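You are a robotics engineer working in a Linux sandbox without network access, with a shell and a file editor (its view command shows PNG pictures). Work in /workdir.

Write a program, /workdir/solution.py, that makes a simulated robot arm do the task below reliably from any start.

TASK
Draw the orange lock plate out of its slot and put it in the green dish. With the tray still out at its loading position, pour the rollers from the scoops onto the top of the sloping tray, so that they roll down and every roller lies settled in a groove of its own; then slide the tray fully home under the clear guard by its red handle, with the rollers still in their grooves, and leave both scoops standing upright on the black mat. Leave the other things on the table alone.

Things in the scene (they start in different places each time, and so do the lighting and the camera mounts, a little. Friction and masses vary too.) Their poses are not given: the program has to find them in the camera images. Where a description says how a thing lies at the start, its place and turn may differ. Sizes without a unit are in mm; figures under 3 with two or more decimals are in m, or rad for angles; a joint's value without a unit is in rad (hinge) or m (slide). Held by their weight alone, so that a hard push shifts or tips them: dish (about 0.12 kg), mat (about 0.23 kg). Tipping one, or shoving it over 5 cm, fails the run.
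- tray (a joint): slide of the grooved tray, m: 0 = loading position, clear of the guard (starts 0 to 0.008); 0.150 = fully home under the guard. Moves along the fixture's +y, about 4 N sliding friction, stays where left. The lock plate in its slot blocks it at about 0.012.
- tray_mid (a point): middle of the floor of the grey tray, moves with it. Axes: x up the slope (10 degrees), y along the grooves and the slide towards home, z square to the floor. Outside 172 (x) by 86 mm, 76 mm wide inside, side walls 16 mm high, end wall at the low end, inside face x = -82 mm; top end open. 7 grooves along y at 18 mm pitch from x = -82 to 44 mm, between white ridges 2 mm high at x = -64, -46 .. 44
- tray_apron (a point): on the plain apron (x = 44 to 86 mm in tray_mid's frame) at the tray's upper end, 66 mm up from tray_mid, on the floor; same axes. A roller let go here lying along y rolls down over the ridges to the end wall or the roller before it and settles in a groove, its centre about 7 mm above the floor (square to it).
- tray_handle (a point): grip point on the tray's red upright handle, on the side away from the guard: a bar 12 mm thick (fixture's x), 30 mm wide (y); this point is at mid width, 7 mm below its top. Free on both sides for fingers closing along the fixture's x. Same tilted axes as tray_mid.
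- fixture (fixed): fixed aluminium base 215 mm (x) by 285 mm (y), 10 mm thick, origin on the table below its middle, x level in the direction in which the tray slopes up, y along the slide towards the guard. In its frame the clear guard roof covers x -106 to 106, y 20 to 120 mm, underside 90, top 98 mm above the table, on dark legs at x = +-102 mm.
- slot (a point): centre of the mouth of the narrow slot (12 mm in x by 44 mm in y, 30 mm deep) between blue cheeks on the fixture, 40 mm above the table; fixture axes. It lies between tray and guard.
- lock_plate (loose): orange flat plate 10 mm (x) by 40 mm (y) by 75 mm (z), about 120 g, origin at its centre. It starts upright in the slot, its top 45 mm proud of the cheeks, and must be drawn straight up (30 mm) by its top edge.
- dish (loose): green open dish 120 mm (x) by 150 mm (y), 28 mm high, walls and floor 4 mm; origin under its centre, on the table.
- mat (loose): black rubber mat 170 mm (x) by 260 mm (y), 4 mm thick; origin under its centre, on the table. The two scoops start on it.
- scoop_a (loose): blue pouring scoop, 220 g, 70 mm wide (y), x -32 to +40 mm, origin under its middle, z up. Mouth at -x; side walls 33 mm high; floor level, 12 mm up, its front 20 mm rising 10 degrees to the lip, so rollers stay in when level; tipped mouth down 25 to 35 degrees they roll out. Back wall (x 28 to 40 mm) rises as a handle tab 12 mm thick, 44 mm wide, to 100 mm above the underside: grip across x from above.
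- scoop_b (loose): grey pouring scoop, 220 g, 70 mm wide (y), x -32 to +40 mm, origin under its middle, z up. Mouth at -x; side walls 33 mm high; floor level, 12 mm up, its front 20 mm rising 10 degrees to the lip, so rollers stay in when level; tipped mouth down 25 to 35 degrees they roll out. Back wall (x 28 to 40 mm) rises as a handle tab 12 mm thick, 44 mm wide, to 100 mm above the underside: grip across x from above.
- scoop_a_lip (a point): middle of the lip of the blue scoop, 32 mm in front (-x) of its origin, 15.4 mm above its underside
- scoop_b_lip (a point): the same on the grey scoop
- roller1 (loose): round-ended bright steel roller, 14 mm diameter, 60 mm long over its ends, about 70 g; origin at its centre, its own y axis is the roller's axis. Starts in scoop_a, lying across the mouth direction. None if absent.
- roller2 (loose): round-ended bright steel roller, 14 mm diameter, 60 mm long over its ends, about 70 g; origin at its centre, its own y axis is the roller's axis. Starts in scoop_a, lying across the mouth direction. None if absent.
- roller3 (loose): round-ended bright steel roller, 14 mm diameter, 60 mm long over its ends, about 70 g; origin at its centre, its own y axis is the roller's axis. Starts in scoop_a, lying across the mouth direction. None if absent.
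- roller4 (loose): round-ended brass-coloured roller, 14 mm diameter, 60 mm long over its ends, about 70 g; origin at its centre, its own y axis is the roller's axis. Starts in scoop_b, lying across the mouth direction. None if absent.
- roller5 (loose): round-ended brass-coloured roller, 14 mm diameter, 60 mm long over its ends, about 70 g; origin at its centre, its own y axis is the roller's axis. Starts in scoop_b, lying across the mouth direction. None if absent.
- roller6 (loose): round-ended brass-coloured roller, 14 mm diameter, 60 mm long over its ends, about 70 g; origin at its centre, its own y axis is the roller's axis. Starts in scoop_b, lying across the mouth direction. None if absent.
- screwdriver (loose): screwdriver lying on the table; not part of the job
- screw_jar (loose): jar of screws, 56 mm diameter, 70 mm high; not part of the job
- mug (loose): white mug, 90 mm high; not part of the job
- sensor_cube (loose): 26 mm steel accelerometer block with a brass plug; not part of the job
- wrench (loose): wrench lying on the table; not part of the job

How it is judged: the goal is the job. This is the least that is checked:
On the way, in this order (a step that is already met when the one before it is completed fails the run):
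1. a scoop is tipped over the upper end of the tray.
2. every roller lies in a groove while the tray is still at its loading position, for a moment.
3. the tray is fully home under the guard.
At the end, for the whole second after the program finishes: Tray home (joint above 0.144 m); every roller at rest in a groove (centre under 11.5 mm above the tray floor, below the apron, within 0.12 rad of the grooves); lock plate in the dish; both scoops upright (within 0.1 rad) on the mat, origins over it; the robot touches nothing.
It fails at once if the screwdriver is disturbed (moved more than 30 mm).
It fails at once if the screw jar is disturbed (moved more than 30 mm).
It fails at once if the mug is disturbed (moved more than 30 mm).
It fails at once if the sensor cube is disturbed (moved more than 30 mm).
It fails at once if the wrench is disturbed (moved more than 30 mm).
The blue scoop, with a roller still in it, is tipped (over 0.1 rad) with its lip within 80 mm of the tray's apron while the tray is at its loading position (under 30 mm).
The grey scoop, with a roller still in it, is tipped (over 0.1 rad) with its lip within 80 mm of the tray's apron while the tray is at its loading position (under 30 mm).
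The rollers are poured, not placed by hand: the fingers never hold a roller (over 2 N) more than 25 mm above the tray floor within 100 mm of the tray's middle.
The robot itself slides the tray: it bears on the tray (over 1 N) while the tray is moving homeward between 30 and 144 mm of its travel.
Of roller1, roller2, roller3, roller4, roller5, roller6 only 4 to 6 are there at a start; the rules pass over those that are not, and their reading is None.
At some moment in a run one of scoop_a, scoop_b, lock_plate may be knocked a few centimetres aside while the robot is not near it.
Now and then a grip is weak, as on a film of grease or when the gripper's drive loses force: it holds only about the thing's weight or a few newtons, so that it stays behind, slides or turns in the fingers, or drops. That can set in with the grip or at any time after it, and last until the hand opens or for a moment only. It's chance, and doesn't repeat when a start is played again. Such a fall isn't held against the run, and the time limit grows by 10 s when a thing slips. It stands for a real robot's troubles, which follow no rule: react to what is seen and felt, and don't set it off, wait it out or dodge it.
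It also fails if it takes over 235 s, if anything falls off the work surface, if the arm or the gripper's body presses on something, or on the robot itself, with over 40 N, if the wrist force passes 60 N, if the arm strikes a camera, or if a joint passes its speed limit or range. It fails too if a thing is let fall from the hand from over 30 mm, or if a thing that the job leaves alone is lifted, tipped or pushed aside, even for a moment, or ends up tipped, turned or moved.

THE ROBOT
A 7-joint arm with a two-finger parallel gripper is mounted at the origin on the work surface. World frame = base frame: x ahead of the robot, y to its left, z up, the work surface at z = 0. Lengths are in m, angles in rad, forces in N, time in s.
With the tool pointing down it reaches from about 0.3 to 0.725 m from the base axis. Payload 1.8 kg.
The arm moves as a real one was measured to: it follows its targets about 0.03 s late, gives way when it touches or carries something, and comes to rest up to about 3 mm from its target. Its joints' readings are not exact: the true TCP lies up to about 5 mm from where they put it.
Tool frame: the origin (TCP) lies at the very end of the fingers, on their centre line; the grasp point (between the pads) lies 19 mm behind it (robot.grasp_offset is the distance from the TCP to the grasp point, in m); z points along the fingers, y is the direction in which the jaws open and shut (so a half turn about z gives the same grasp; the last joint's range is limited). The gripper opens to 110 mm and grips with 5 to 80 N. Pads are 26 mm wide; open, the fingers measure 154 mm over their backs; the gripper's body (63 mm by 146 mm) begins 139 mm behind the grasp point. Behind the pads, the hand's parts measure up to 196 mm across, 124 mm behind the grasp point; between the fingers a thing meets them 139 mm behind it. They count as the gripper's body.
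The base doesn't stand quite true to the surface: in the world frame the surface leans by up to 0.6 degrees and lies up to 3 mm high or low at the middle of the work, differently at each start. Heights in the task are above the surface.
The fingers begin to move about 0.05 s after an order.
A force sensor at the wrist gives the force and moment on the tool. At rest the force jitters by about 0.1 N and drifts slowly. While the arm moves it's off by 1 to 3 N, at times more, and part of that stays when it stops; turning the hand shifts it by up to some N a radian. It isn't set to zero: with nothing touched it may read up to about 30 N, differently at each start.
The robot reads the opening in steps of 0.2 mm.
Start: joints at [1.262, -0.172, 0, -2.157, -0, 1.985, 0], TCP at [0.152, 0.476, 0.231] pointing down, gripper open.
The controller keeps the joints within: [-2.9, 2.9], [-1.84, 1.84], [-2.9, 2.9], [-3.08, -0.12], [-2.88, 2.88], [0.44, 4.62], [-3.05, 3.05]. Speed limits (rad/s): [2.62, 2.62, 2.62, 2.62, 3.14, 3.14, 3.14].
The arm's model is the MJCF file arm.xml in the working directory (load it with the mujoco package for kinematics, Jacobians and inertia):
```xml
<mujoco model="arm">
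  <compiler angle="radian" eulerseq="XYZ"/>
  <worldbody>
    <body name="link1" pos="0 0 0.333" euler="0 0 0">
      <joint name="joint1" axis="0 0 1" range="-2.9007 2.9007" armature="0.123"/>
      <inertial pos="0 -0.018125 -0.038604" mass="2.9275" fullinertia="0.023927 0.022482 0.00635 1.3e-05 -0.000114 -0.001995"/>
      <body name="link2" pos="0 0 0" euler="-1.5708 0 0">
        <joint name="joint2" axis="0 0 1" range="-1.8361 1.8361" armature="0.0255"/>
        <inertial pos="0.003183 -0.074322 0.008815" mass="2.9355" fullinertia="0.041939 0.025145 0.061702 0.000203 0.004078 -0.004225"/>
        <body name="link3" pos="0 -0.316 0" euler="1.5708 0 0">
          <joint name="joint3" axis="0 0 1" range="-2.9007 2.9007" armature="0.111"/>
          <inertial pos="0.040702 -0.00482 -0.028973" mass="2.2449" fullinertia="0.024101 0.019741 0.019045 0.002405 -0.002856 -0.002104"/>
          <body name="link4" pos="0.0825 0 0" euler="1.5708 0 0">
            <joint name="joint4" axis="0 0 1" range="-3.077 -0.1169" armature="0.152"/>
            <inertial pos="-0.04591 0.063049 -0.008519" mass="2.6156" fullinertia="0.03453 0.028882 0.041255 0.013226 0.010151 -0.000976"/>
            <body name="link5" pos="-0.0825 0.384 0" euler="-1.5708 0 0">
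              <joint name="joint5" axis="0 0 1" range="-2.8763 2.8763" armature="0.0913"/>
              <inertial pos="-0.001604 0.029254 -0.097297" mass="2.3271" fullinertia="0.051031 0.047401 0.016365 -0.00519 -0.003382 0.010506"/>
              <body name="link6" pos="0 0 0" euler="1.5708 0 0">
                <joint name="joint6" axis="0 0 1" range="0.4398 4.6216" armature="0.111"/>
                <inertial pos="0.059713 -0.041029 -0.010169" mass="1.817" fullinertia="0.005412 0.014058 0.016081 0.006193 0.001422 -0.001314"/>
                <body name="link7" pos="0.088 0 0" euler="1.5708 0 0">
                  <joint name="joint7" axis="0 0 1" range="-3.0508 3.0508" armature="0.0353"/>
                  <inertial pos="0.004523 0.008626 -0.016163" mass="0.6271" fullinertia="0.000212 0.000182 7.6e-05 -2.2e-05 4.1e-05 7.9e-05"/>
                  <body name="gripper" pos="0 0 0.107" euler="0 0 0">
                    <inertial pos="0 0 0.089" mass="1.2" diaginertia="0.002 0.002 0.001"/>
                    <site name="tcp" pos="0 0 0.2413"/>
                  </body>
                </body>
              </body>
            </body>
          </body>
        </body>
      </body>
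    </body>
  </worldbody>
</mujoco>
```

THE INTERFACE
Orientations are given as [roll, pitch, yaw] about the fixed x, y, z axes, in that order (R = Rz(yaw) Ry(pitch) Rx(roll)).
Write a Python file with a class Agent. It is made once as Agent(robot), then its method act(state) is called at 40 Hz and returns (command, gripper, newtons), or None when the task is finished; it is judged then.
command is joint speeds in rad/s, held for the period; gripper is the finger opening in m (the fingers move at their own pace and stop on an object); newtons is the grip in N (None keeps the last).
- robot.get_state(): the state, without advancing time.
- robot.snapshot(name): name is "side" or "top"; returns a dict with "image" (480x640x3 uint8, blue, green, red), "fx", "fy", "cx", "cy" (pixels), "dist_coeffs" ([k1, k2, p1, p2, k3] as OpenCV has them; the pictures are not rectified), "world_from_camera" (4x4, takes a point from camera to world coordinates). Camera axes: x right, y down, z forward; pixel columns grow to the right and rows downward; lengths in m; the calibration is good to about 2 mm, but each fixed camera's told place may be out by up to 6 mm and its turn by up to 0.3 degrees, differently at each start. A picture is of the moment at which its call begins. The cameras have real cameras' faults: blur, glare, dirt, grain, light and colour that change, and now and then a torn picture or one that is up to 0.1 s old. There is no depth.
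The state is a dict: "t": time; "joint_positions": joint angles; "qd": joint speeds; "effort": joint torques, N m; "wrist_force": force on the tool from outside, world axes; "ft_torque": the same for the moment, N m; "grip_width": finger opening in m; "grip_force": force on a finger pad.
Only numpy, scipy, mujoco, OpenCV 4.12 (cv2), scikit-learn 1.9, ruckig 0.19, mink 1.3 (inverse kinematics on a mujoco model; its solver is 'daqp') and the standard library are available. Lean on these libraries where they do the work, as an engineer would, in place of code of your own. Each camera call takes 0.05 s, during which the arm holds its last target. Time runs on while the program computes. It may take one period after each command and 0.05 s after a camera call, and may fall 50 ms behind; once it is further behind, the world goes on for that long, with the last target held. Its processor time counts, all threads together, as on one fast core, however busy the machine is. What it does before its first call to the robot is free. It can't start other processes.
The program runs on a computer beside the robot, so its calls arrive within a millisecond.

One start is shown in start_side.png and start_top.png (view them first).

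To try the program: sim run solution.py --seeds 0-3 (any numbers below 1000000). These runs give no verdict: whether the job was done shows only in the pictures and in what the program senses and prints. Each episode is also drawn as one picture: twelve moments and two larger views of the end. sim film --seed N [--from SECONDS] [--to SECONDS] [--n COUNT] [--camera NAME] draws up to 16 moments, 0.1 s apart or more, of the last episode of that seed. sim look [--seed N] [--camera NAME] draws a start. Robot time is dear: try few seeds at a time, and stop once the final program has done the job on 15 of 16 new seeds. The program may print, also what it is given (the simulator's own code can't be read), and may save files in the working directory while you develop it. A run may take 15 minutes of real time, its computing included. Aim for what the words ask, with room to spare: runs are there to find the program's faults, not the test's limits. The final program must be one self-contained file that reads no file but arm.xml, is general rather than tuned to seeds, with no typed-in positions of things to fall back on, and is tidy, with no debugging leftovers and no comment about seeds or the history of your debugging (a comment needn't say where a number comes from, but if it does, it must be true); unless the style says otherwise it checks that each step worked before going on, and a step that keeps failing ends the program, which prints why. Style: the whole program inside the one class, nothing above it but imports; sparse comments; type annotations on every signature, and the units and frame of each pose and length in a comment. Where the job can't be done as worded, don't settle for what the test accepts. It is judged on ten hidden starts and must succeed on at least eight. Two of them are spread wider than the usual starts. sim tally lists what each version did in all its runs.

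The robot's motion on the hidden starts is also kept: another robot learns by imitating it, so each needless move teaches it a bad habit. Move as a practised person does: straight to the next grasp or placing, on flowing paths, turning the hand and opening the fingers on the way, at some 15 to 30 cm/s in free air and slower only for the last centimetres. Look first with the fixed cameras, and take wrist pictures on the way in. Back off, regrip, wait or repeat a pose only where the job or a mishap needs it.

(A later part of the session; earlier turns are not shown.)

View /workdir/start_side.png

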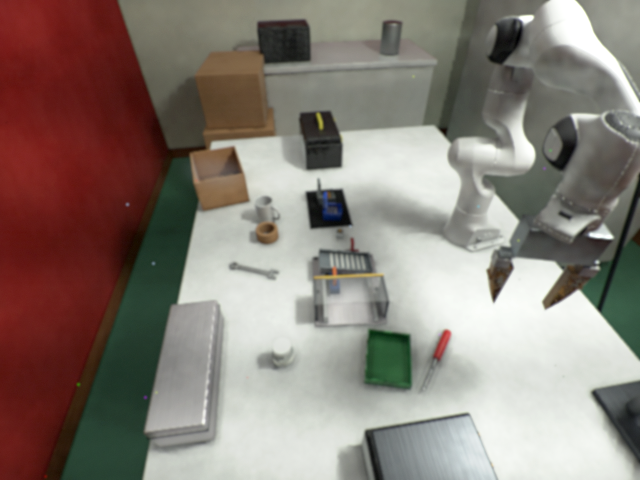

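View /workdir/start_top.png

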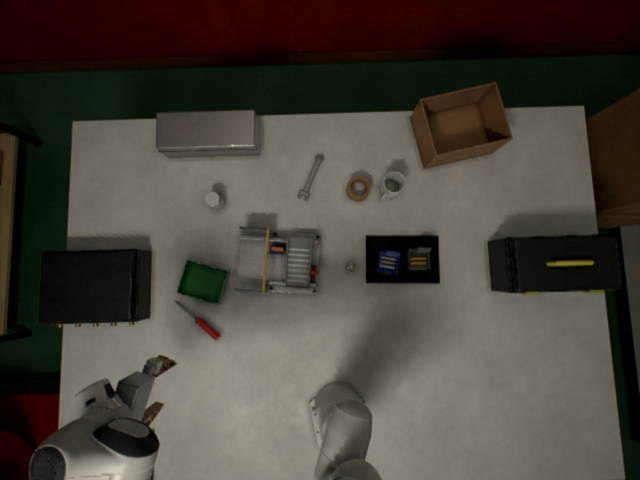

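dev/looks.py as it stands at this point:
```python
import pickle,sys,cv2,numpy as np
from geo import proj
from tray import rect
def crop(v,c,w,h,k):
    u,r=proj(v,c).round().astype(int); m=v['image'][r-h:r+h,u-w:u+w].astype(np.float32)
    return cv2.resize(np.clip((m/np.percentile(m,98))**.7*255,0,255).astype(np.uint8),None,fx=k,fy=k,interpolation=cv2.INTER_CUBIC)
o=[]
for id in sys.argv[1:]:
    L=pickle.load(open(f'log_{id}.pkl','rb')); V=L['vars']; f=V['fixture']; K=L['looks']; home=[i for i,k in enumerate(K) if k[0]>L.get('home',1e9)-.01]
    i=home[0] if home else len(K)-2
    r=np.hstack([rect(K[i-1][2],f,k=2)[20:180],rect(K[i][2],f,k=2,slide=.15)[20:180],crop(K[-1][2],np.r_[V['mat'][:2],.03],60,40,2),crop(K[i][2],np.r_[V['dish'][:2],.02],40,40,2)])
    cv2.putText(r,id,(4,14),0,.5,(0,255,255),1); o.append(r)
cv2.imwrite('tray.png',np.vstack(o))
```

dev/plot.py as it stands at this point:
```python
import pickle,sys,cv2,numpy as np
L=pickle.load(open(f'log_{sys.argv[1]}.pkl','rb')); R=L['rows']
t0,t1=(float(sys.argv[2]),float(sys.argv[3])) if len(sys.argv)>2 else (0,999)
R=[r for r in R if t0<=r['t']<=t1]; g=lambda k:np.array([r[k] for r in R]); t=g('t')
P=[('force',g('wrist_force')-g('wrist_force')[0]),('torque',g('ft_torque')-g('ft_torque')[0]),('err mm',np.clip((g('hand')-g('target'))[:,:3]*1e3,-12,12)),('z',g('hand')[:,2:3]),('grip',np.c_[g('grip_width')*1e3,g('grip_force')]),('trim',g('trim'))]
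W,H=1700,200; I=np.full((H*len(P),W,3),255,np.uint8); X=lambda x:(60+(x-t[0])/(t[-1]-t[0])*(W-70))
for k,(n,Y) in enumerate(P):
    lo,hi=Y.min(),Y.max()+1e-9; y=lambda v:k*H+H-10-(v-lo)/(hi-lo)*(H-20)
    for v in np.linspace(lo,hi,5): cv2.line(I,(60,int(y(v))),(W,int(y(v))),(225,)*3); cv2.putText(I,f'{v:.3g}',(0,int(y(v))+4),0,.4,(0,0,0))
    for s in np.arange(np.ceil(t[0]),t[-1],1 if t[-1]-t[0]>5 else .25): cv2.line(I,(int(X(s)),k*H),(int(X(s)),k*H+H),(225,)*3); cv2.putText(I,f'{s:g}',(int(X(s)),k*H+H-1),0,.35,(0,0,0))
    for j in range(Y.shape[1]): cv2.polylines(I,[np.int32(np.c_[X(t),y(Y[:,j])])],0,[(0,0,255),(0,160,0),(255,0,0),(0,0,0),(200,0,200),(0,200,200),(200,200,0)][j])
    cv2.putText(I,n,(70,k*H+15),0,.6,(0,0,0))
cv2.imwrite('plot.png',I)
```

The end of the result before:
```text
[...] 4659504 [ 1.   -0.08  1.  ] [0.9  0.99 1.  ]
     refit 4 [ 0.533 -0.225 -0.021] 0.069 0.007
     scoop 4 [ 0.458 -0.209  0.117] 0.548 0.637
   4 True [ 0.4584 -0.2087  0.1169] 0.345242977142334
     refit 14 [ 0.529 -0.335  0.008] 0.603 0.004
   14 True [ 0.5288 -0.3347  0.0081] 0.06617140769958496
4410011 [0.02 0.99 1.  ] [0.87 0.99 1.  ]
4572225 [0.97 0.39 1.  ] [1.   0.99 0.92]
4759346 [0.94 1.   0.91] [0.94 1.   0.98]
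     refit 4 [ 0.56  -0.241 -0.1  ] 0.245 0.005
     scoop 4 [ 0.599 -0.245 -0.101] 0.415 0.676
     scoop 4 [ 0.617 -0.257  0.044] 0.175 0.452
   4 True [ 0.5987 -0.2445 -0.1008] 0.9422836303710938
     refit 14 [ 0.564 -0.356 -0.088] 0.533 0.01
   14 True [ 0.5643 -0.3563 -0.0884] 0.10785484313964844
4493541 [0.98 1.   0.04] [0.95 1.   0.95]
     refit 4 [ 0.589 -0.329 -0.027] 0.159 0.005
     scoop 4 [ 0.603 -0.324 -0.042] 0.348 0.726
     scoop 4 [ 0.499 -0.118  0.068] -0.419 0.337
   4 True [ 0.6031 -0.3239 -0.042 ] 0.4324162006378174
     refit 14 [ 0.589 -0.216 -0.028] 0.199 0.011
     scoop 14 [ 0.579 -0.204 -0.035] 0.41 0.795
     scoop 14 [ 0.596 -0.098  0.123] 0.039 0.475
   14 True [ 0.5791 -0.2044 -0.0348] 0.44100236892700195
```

```bash
cd /workdir; sim run dev/run.py --seeds 12,20,21,22 > dev/out.txt 2>&1 || sim run dev/run.py --seeds 20-23 > dev/out.txt 2>&1; grep -v -e flat -e printed -e drawn -e ' grip ' -e ' sp ' -e ' load ' dev/out.txt
```

```text
seed 12: ran (47.29 s, 0.52 s of it while the program computed)
  peaks (forces smoothed over 0.04 s; joint_speed as a share of its limit): {'wrist_N': 7.35, 'joint_speed': 0.44}
    id 4421669
    0.00 fixture [ 0.574   0.0679 -0.1339  0.0045] 0.5577891121606227 0.5854957103729248
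    1.62 scoop 14 [ 0.4621 -0.3171  0.0661] 0.5039127336632404 0.6280848979949951
    1.88 scoop 4 [ 0.4628 -0.4272 -0.1947] 0.4234817570774201 0.4458028972148895
    1.88 loads {14: np.int64(3), 4: np.int64(3)}
    4.25 bias [-0.0024  0.0003  0.    ]
    8.07 dish True [ 0.0014  0.0004 -0.0037 -0.0028 -0.0061  0.0016]
    8.28 refit 14 [ 0.4621 -0.317   0.0649] 0.5101785872038656 7.233331251339216e-05
    8.30 refit 4 [ 0.4627 -0.4272 -0.1958] 0.4215001439896606 7.572417886786356e-05
    17.12 apron True [0.0001 0.0001 0.0012]
    17.35 WEAK 33.69231998920441 0.010248
    20.77 refit 4 [ 0.4626 -0.4275 -0.2006] 0.42347688664134153 0.00039143702172088444
    23.82 mat True [ 0.0008  0.0003  0.0023 -0.0001 -0.001   0.    ]
    30.12 apron True [ 0.0029 -0.0001  0.0156]
    30.15 wall [-0.0702 -0.1253  3.1103] [0.0248 0.42   0.0193] -1.0
    31.60 apron True [-0.0003 -0.0041  0.0002]
    35.23 refit 14 [ 0.4342 -0.3041  0.1324] 0.05363906840832333 0.0068677245555618955
    35.52 scoop 14 [ 0.4535 -0.3495 -0.0551] 0.06285566929679476 0.21306443214416504
    35.92 scoop 14 [ 0.5521 -0.2919 -0.0828] 0.4525616777024243 0.5325636863708496
    38.83 mat True [ 0.0006  0.0004  0.0004  0.0003 -0.0006  0.    ]
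    38.95 peaks [-75.  -61.5 -47.  -33.  -19.5  -3.    9.5  26.5  44.5] 0.5517382
    38.95 rollers 6 6 -0.075 False False
    43.20 spread True -0.04536233294493111
    45.83 peaks [-74.5 -58.  -39.5 -25.   -9.    5.5  26.5  44.5] 0.6021906
    45.83 rollers 3 6 None False False
    Stopped: only 3 of 6 rollers have reached the tray.
seed 20: ran (47.91 s, 0.31 s of it while the program computed)
  peaks (forces smoothed over 0.04 s; joint_speed as a share of its limit): {'wrist_N': 9.62, 'joint_speed': 0.45}
    id 4556505
    0.00 fixture [0.4984 0.0179 0.0075 0.0047] 0.5823059006306497 0.6114580631256104
    1.73 scoop 14 [ 0.5125 -0.4     0.0502] 0.6054437293149129 0.6245744228363037
    2.01 scoop 4 [ 0.4676 -0.29    0.1467] 0.5781062243757703 0.5974928736686707
    2.01 loads {14: np.int64(1), 4: np.int64(3)}
    4.11 bias [-0.0015 -0.      0.    ]
    7.76 dish True [ 0.0013 -0.0001 -0.003  -0.0019 -0.0045  0.0007]
    7.96 refit 14 [ 0.5125 -0.4     0.0517] 0.6040953033002041 5.5508811502230496e-05
    7.98 refit 4 [ 0.4675 -0.29    0.145 ] 0.5831570029956463 8.611797204781304e-05
    16.18 apron True [ 0.0002 -0.0008  0.0003]
    19.81 refit 14 [ 0.5125 -0.4     0.0509] 0.5926712591102785 4.43844912973751e-05
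    22.61 mat True [ 0.0006  0.0003  0.0012  0.0001 -0.0006  0.0001]
    28.06 WEAK 26.519233882427216 0.010614
    28.96 apron True [ 0.0008 -0.0003  0.0031]
    32.63 refit 4 [ 0.4689 -0.3007  0.0847] 0.5038944744346585 0.0014172284405025142
    35.51 mat True [ 0.0005  0.0006  0.0051  0.0007 -0.0004 -0.0001]
    35.63 peaks [-76.5 -62.5 -48.5 -34.5 -23.5  -9.    8.5  27.   45. ] 0.3922299
    35.63 rollers 5 4 -0.0765 False False
    39.86 spread True -0.0451705618314606
    42.48 peaks [-76.5 -58.5 -41.  -22.5  -8.    9.   27.   45. ] 0.5834595
    42.48 rollers 4 4 None False False
    44.93 home True 0.14647266105114662 0.1461606913219923
    45.16 orange px 190 [-0.0034  0.0068]
    46.56 refit 14 [ 0.5374 -0.4018  0.0813] 0.4872586711054925 0.002691248649075928
    46.56 refit 4 [ 0.469  -0.3007  0.0814] 0.5027866434053938 0.0014996738104934102
    Done.
seed 21: ran (62.75 s, 0.6 s of it while the program computed)
  peaks (forces smoothed over 0.04 s; joint_speed as a share of its limit): {'wrist_N': 10.18, 'joint_speed': 0.45}
    id 4734104
    0.00 fixture [ 0.5775  0.0892 -0.166   0.0035] 0.5503120203279206 0.550163209438324
    1.73 scoop 14 [ 0.542  -0.2601 -0.1026] 0.6000629625850545 0.7770286798477173
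    2.05 scoop 4 [ 0.5619 -0.3868 -0.1756] 0.5267150174122568 0.6635981798171997
    2.05 loads {14: np.int64(3), 4: np.int64(2)}
    4.42 bias [-0.0064  0.0011  0.    ]
    7.80 dish True [-0.001   0.0002 -0.0027 -0.0023 -0.0002  0.0014]
    8.00 refit 14 [ 0.542  -0.26   -0.1023] 0.5943870681021972 4.87890837758184e-05
    8.03 refit 4 [ 0.5618 -0.3868 -0.1746] 0.5260148435346472 4.045433845739976e-05
    12.70 WEAK 40.80574943206557 0.010065000000000001
    15.38 apron True [ 0.0039 -0.0003  0.0241]
    19.00 mat True [ 0.0003  0.0002  0.0251 -0.0001 -0.0007 -0.0001]
    Scoop: it does not sit on the apron.
    22.40 refit 14 [ 0.5304 -0.2777 -0.0764] 0.5960310980132045 0.00282780663295961
    29.88 apron True [-0.     -0.0002 -0.001 ]
    33.48 refit 4 [ 0.5618 -0.3868 -0.175 ] 0.527284588533754 3.290688360294115e-05
    36.38 mat True [ 0.0008  0.0006  0.0012  0.0006 -0.001   0.0003]
    43.10 apron True [-0.0002 -0.0002 -0.0012]
    46.85 refit 14 [ 0.5256 -0.2866 -0.158 ] 0.32517080365753703 0.008518366938296478
    47.08 scoop 14 [ 0.5808 -0.301  -0.0428] 0.5845498601593746 0.6179018616676331
    49.98 mat True [ 0.0007  0.0004  0.0012  0.0004 -0.0007  0.0001]
    50.10 peaks [-75. -61. -47. -33. -19.  -8.   9.  27.  45.] 0.46468687
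    50.10 rollers 5 5 -0.075 False False
    54.48 spread True -0.045429558066172146
    57.10 peaks [-74.5 -57.  -38.  -21.   -2.5   9.5  27.   45. ] 0.46523058
    57.10 rollers 5 5 None False False
    59.45 home True 0.14516387421718557 0.14454795697404285
    59.65 orange px 224 [0.0061 0.006 ]
    61.08 refit 14 [ 0.5807 -0.301  -0.0445] 0.5839242373745345 7.63369726818215e-05
    61.08 refit 4 [ 0.5225 -0.399  -0.0721] 0.47654317473121743 0.002774830403603122
    Done.
seed 22: ran (53.37 s, 0.57 s of it while the program computed)
  peaks (forces smoothed over 0.04 s; joint_speed as a share of its limit): {'wrist_N': 11.0, 'joint_speed': 0.48}
    id 4400660
    0.00 fixture [0.4848 0.1344 0.0551 0.0033] 0.4662480558153095 0.6136936545372009
    1.57 scoop 14 [ 0.5528 -0.2912 -0.0701] 0.6315327791415095 0.7964613437652588
    1.77 scoop 4 [ 0.5503 -0.1699  0.0239] 0.5943444382290262 0.6914096474647522
    1.77 loads {14: np.int64(3), 4: np.int64(2)}
    3.80 bias [-0.0019 -0.0001  0.    ]
    6.75 dish True [ 0.0078 -0.0043  0.0125 -0.0082 -0.0092  0.0013]
    6.95 refit 14 [ 0.5527 -0.2912 -0.0718] 0.627933162971199 8.210490982479867e-05
    6.95 refit 4 [ 0.5503 -0.1699  0.0248] 0.6064201828024285 7.882104944382236e-05
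    14.78 apron True [ 0.0003 -0.      0.0002]
    18.40 refit 14 [ 0.5528 -0.2912 -0.0714] 0.6224799997703143 9.567816013686899e-05
    21.12 mat True [ 0.0008  0.0004  0.0001  0.0008 -0.0012  0.001 ]
    27.62 apron True [ 0.      0.0001 -0.    ]
    31.30 refit 4 [ 0.572  -0.1802 -0.0245] 0.5147156707513434 0.0009502353779500844
    34.38 mat True [ 0.0007  0.0004  0.      0.0008 -0.0011  0.001 ]
    34.50 peaks [-75.  -61.5 -47.5 -32.5 -18.5  -2.    9.5  27.   45. ] 0.35557586
    34.50 rollers 6 5 -0.075 False False
    38.90 spread True -0.04529221029133389
    41.52 peaks [-75.  -57.  -38.5 -20.5  -7.5   7.5  27.   45. ] 0.51716316
    41.52 rollers 6 5 -0.02049999999999995 False False
    45.15 spread True 0.009271885899313607
    47.73 peaks [-75.  -57.  -39.  -21.   -3.   16.5  27.5  45. ] 0.36772212
    47.73 rollers 6 5 None False False
    50.15 home True 0.14677399003044783 0.1461122421407406
    50.40 orange px 182 [-0.0031  0.0011]
    51.77 refit 14 [ 0.5698 -0.3006 -0.0134] 0.5836362233284127 0.0005620700941579976
    51.77 refit 4 [ 0.5719 -0.1803 -0.0275] 0.49992257743906865 0.0008635537781138906
    Done.
4 run
```

```bash
cd /workdir/dev; python looks.py 4421669 4556505 4734104 4400660; cp tray.png t1.png; cat tray.py; python plot.py 4400660 4 9; cd ..; sim film --seed 22 --from 6 --to 9 --n 12 --camera side
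```

View /workdir/dev/t1.png

View /workdir/dev/plot.png

```text
import pickle,sys,cv2,numpy as np
from geo import proj,tf
def rect(v,f,z=.009,k=4,slide=None):
    T=tf(f[0],f[1],0,f[2])@tf(0,-.09+(f[3] if slide is None else slide),.043,0,-np.radians(10))
    x,y=np.meshgrid(np.arange(-95,95,1/k),np.arange(50,-50,-1/k)); P=np.stack([x/1e3,y/1e3,x*0+z],-1)@T[:3,:3].T+T[:3,3]
    m=cv2.remap(v['image'].astype(np.float32),proj(v,P).astype(np.float32),None,cv2.INTER_CUBIC)
    m=np.clip(m/np.percentile(m,98)*240,0,255).astype(np.uint8)
    for r in [-82]+list(range(-64,45,18)):
        for a,b in((0,10*k),(90*k,100*k)): cv2.line(m,((r+95)*k,a),((r+95)*k,b),(0,0,255),1)
    return m
if __name__=='__main__':
    o=[]; k=4 if len(sys.argv)<3 else 2
    for id in sys.argv[1:]:
        L=pickle.load(open(f'log_{id}.pkl','rb')); f=L['vars']['fixture']
        S=[s for s in L['shots'] if s[0]=='back']
        S=S[-1:]+[s for s in L['shots'] if s[0]=='clear']; r=[rect(s[4],f,k=k,slide=.15 if s[0]=='clear' else None) for s in S] or [np.zeros((100*k,190*k,3),np.uint8)]*2; r=np.hstack(r); cv2.putText(r,id,(4,14),0,.5,(0,255,255),1); o.append(r)
    if len(o)>1:
        if len(o)%2: o.append(o[0]*0)
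        o=[np.hstack(o[i:i+2]) for i in range(0,len(o),2)]
    cv2.imwrite('tray.png',np.vstack(o))
picture: /workdir/pics/part_2_22.png
```

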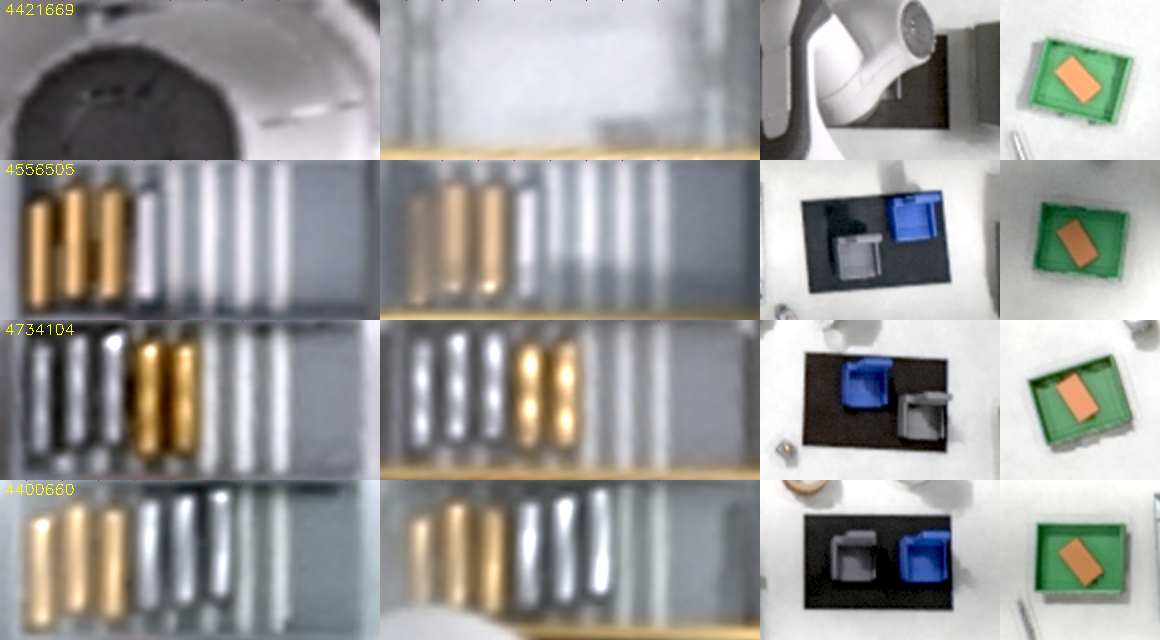

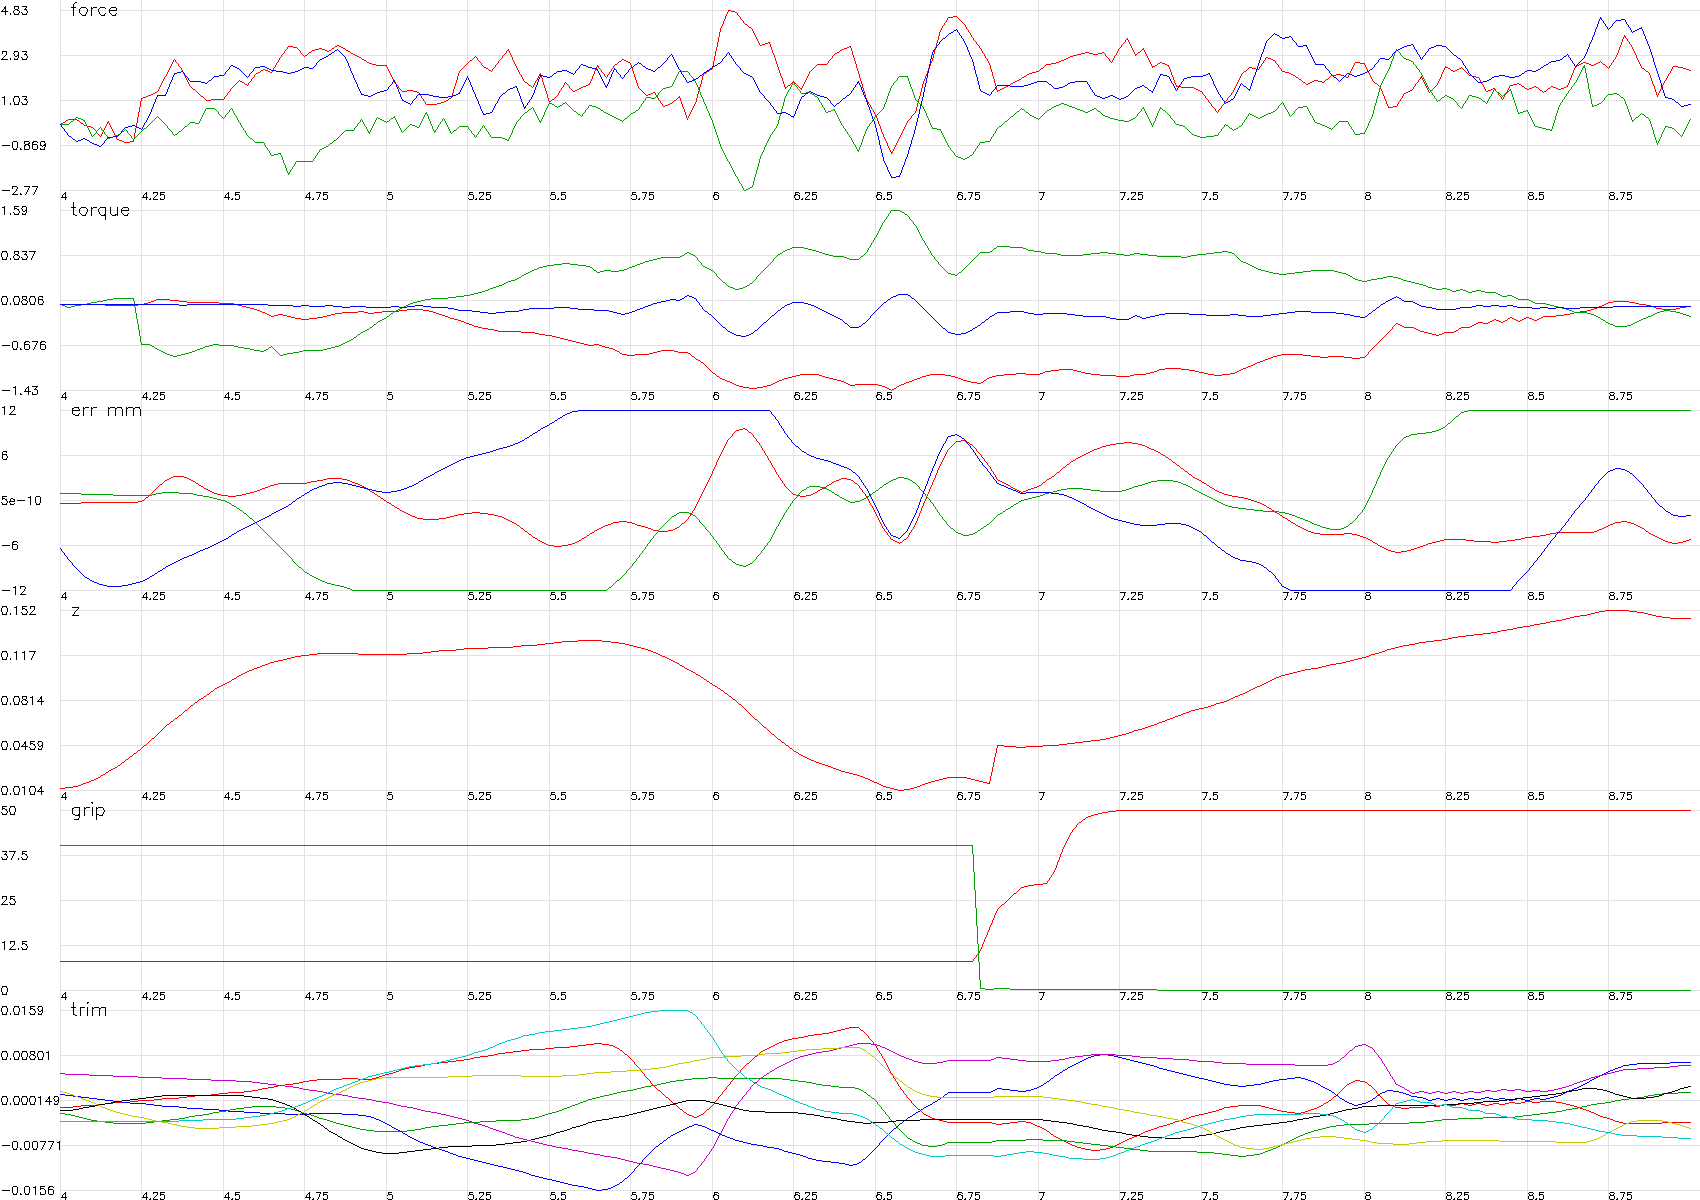

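```bash
cd /workdir/dev; python - <<'E'
import pickle,numpy as np,cv2
from tray import rect
np.set_printoptions(precision=2,suppress=True,linewidth=200)
for id in (4400660,4421669,4556505,4734104):
    L=pickle.load(open(f'log_{id}.pkl','rb')); R=L['rows']; q=np.array([r['qp'] for r in R]); t=np.array([r['t'] for r in R]); v=np.diff(q,axis=0)/.025
    s=np.abs(v).max(1)>.99; print(id,[ (round(t[i],2),int(np.abs(v[i]).argmax())+1) for i in np.flatnonzero(s[1:]&~s[:-1])+1], s.sum())
    if id==4400660:
        for i in range(170,340,6): print(round(t[i],2),q[i],v[i])
L=pickle.load(open('log_4421669.pkl','rb')); K=L['looks']; f=L['vars']['fixture']
cv2.imwrite('t1.png',np.vstack([rect(k[2],f,k=4) for k in K[-2:]]))
E
awk '/seed 12/,/seed 20/' out.txt | grep ' sp '; grep ' load ' out.txt
```

View /workdir/dev/t1.png

View /workdir/pics/part_2_22.png

```text
4400660 [(np.float64(4.85), 6), (np.float64(7.5), 6), (np.float64(18.73), 6), (np.float64(31.58), 6), (np.float64(35.38), 4), (np.float64(40.25), 7), (np.float64(42.35), 7), (np.float64(46.45), 7), (np.float64(50.98), 7)] 335
4.72 [ 0.26 -0.04  0.   -2.2  -0.01  2.22 -1.39] [ 0.33 -0.37  0.02 -0.54 -0.1   0.62  0.05]
4.88 [ 0.33 -0.1   0.   -2.31 -0.03  2.34 -1.38] [ 0.68 -0.44 -0.14 -0.75 -0.21  1.    0.11]
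5.03 [ 0.47 -0.16 -0.05 -2.41 -0.08  2.49 -1.36] [ 1.   -0.3  -0.47 -0.62 -0.44  1.    0.25]
5.18 [ 0.62 -0.19 -0.13 -2.5  -0.16  2.64 -1.31] [ 1.   -0.14 -0.57 -0.49 -0.7   1.    0.43]
5.32 [ 0.77 -0.2  -0.22 -2.56 -0.29  2.79 -1.23] [ 1.    0.03 -0.73 -0.32 -1.    1.    0.61]
5.48 [ 0.92 -0.19 -0.34 -2.6  -0.44  2.94 -1.14] [ 1.    0.23 -0.92 -0.12 -1.    1.    0.52]
5.62 [ 1.05 -0.14 -0.47 -2.61 -0.59  3.09 -1.06] [-0.03  0.44 -0.06 -0.02 -1.    1.    0.68]
5.78 [ 0.94 -0.06 -0.4  -2.6  -0.74  3.24 -0.95] [-1.    0.62  0.65  0.11 -1.    1.    0.69]
5.92 [ 0.87  0.04 -0.37 -2.59 -0.79  3.39 -0.93] [ 0.92  0.7  -1.   -0.16  1.    1.   -1.  ]
6.08 [ 1.01  0.15 -0.52 -2.62 -0.64  3.54 -1.06] [ 1.    0.87 -0.82 -0.14  1.    1.   -0.58]
6.22 [ 1.16  0.29 -0.62 -2.64 -0.49  3.69 -1.13] [ 1.    0.87 -0.61 -0.17  1.    1.   -0.23]
6.38 [ 1.31  0.42 -0.71 -2.67 -0.34  3.84 -1.14] [-0.06  0.49  0.48 -0.14  1.    0.7  -0.42]
6.52 [ 1.2   0.41 -0.57 -2.67 -0.25  3.86 -1.23] [-0.88 -0.14  1.   -0.02  0.5  -0.02 -0.65]
6.68 [ 1.07  0.4  -0.42 -2.68 -0.18  3.86 -1.33] [-0.89 -0.06  1.   -0.    0.46  0.02 -0.6 ]
6.82 [ 0.94  0.38 -0.27 -2.68 -0.11  3.85 -1.42] [-0.9  -0.09  1.   -0.02  0.44 -0.03 -0.59]
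7.02 [ 0.8   0.37 -0.12 -2.68 -0.05  3.85 -1.51] [-0.9  -0.16  1.   -0.11  0.43 -0.03 -0.57]
7.18 [ 0.7   0.33 -0.   -2.71  0.    3.84 -1.57] [-0.09 -0.32  0.1  -0.27  0.04 -0.06 -0.05]
7.32 [ 0.7   0.27 -0.   -2.76  0.    3.83 -1.57] [ 0.   -0.5   0.   -0.33  0.   -0.2  -0.  ]
7.48 [ 0.7   0.19 -0.   -2.8   0.01  3.76 -1.57] [ 0.   -0.77 -0.   -0.12  0.01 -0.96 -0.01]
7.62 [ 0.68  0.08  0.02 -2.8   0.01  3.61 -1.58] [-0.24 -0.61  0.26  0.06  0.06 -1.   -0.05]
7.78 [ 0.67 -0.    0.02 -2.79  0.01  3.46 -1.58] [ 0.41 -0.48 -0.4   0.17  0.03 -1.   -0.02]
7.92 [ 0.76 -0.07 -0.05 -2.75  0.1   3.31 -1.65] [-1.   -0.35  0.81  0.26 -0.36 -1.    0.24]
8.07 [ 0.68 -0.12 -0.01 -2.71  0.01  3.16 -1.58] [ 0.18 -0.3  -0.6   0.27 -1.   -1.    0.74]
8.22 [ 0.66 -0.16 -0.02 -2.68  0.01  3.01 -1.6 ] [ 0.44 -0.27 -1.    0.25 -0.98 -1.    0.68]
8.38 [ 0.61 -0.2  -0.05 -2.64  0.01  2.86 -1.62] [ 0.39 -0.19 -1.    0.31 -0.66 -1.    0.35]
8.52 [ 0.56 -0.21 -0.08 -2.58  0.01  2.71 -1.64] [-0.47 -0.03 -0.09  0.44  0.01 -1.   -0.2 ]
8.68 [ 0.43 -0.21 -0.04 -2.53  0.03  2.59 -1.69] [-1.    0.    0.43  0.11  0.22 -0.33 -0.38]
8.82 [ 0.31 -0.21 -0.01 -2.51  0.05  2.54 -1.74] [-0.6   0.09  0.01  0.19  0.03 -0.33 -0.24]
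8.98 [ 0.23 -0.19 -0.01 -2.47  0.06  2.5  -1.77] [-0.58  0.17  0.    0.27 -0.   -0.32 -0.21]
4421669 [(np.float64(5.92), 6), (np.float64(8.82), 6), (np.float64(21.08), 6), (np.float64(35.48), 6), (np.float64(44.55), 7)] 149
4556505 [(np.float64(5.51), 6), (np.float64(8.51), 6), (np.float64(20.13), 6), (np.float64(32.96), 6), (np.float64(36.48), 4), (np.float64(41.23), 7), (np.float64(45.78), 7)] 213
4734104 [(np.float64(5.5), 6), (np.float64(8.57), 6), (np.float64(33.8), 6), (np.float64(47.02), 6), (np.float64(55.82), 7), (np.float64(60.28), 1)] 200
    42.30   sp [-55.2  11.1  -0.6   5. ]
    42.38   sp [-54.7  10.9  -0.6   3.4]
    42.45   sp [-54.1   9.9  -1.    4.1]
    42.52   sp [-53.2   8.8  -1.1   2.9]
    42.60   sp [-52.    8.   -0.7   2.2]
    42.67   sp [-50.7   7.    0.1   1.4]
    42.75   sp [-49.7   6.   -0.6   2. ]
    42.83   sp [-48.9   5.5  -1.7   2.9]
    42.90   sp [-48.3   5.3  -1.9   2.4]
    42.98   sp [-47.5   4.9  -2.    1.9]
    43.05   sp [-46.1   4.6  -1.6   2. ]
    43.12   sp [-45.6   4.2  -3.5   3.4]
    1.62 load [0.95 1.   0.95]
    1.88 load [0.79 0.9  1.  ]
    1.73 load [ 1.    0.01 -0.02]
    2.01 load [0.99 1.   0.9 ]
    1.73 load [0.96 1.   0.95]
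    2.05 load [0.12 0.78 1.  ]
    1.57 load [0.97 1.   0.96]
    1.77 load [0.61 0.76 1.  ]
```

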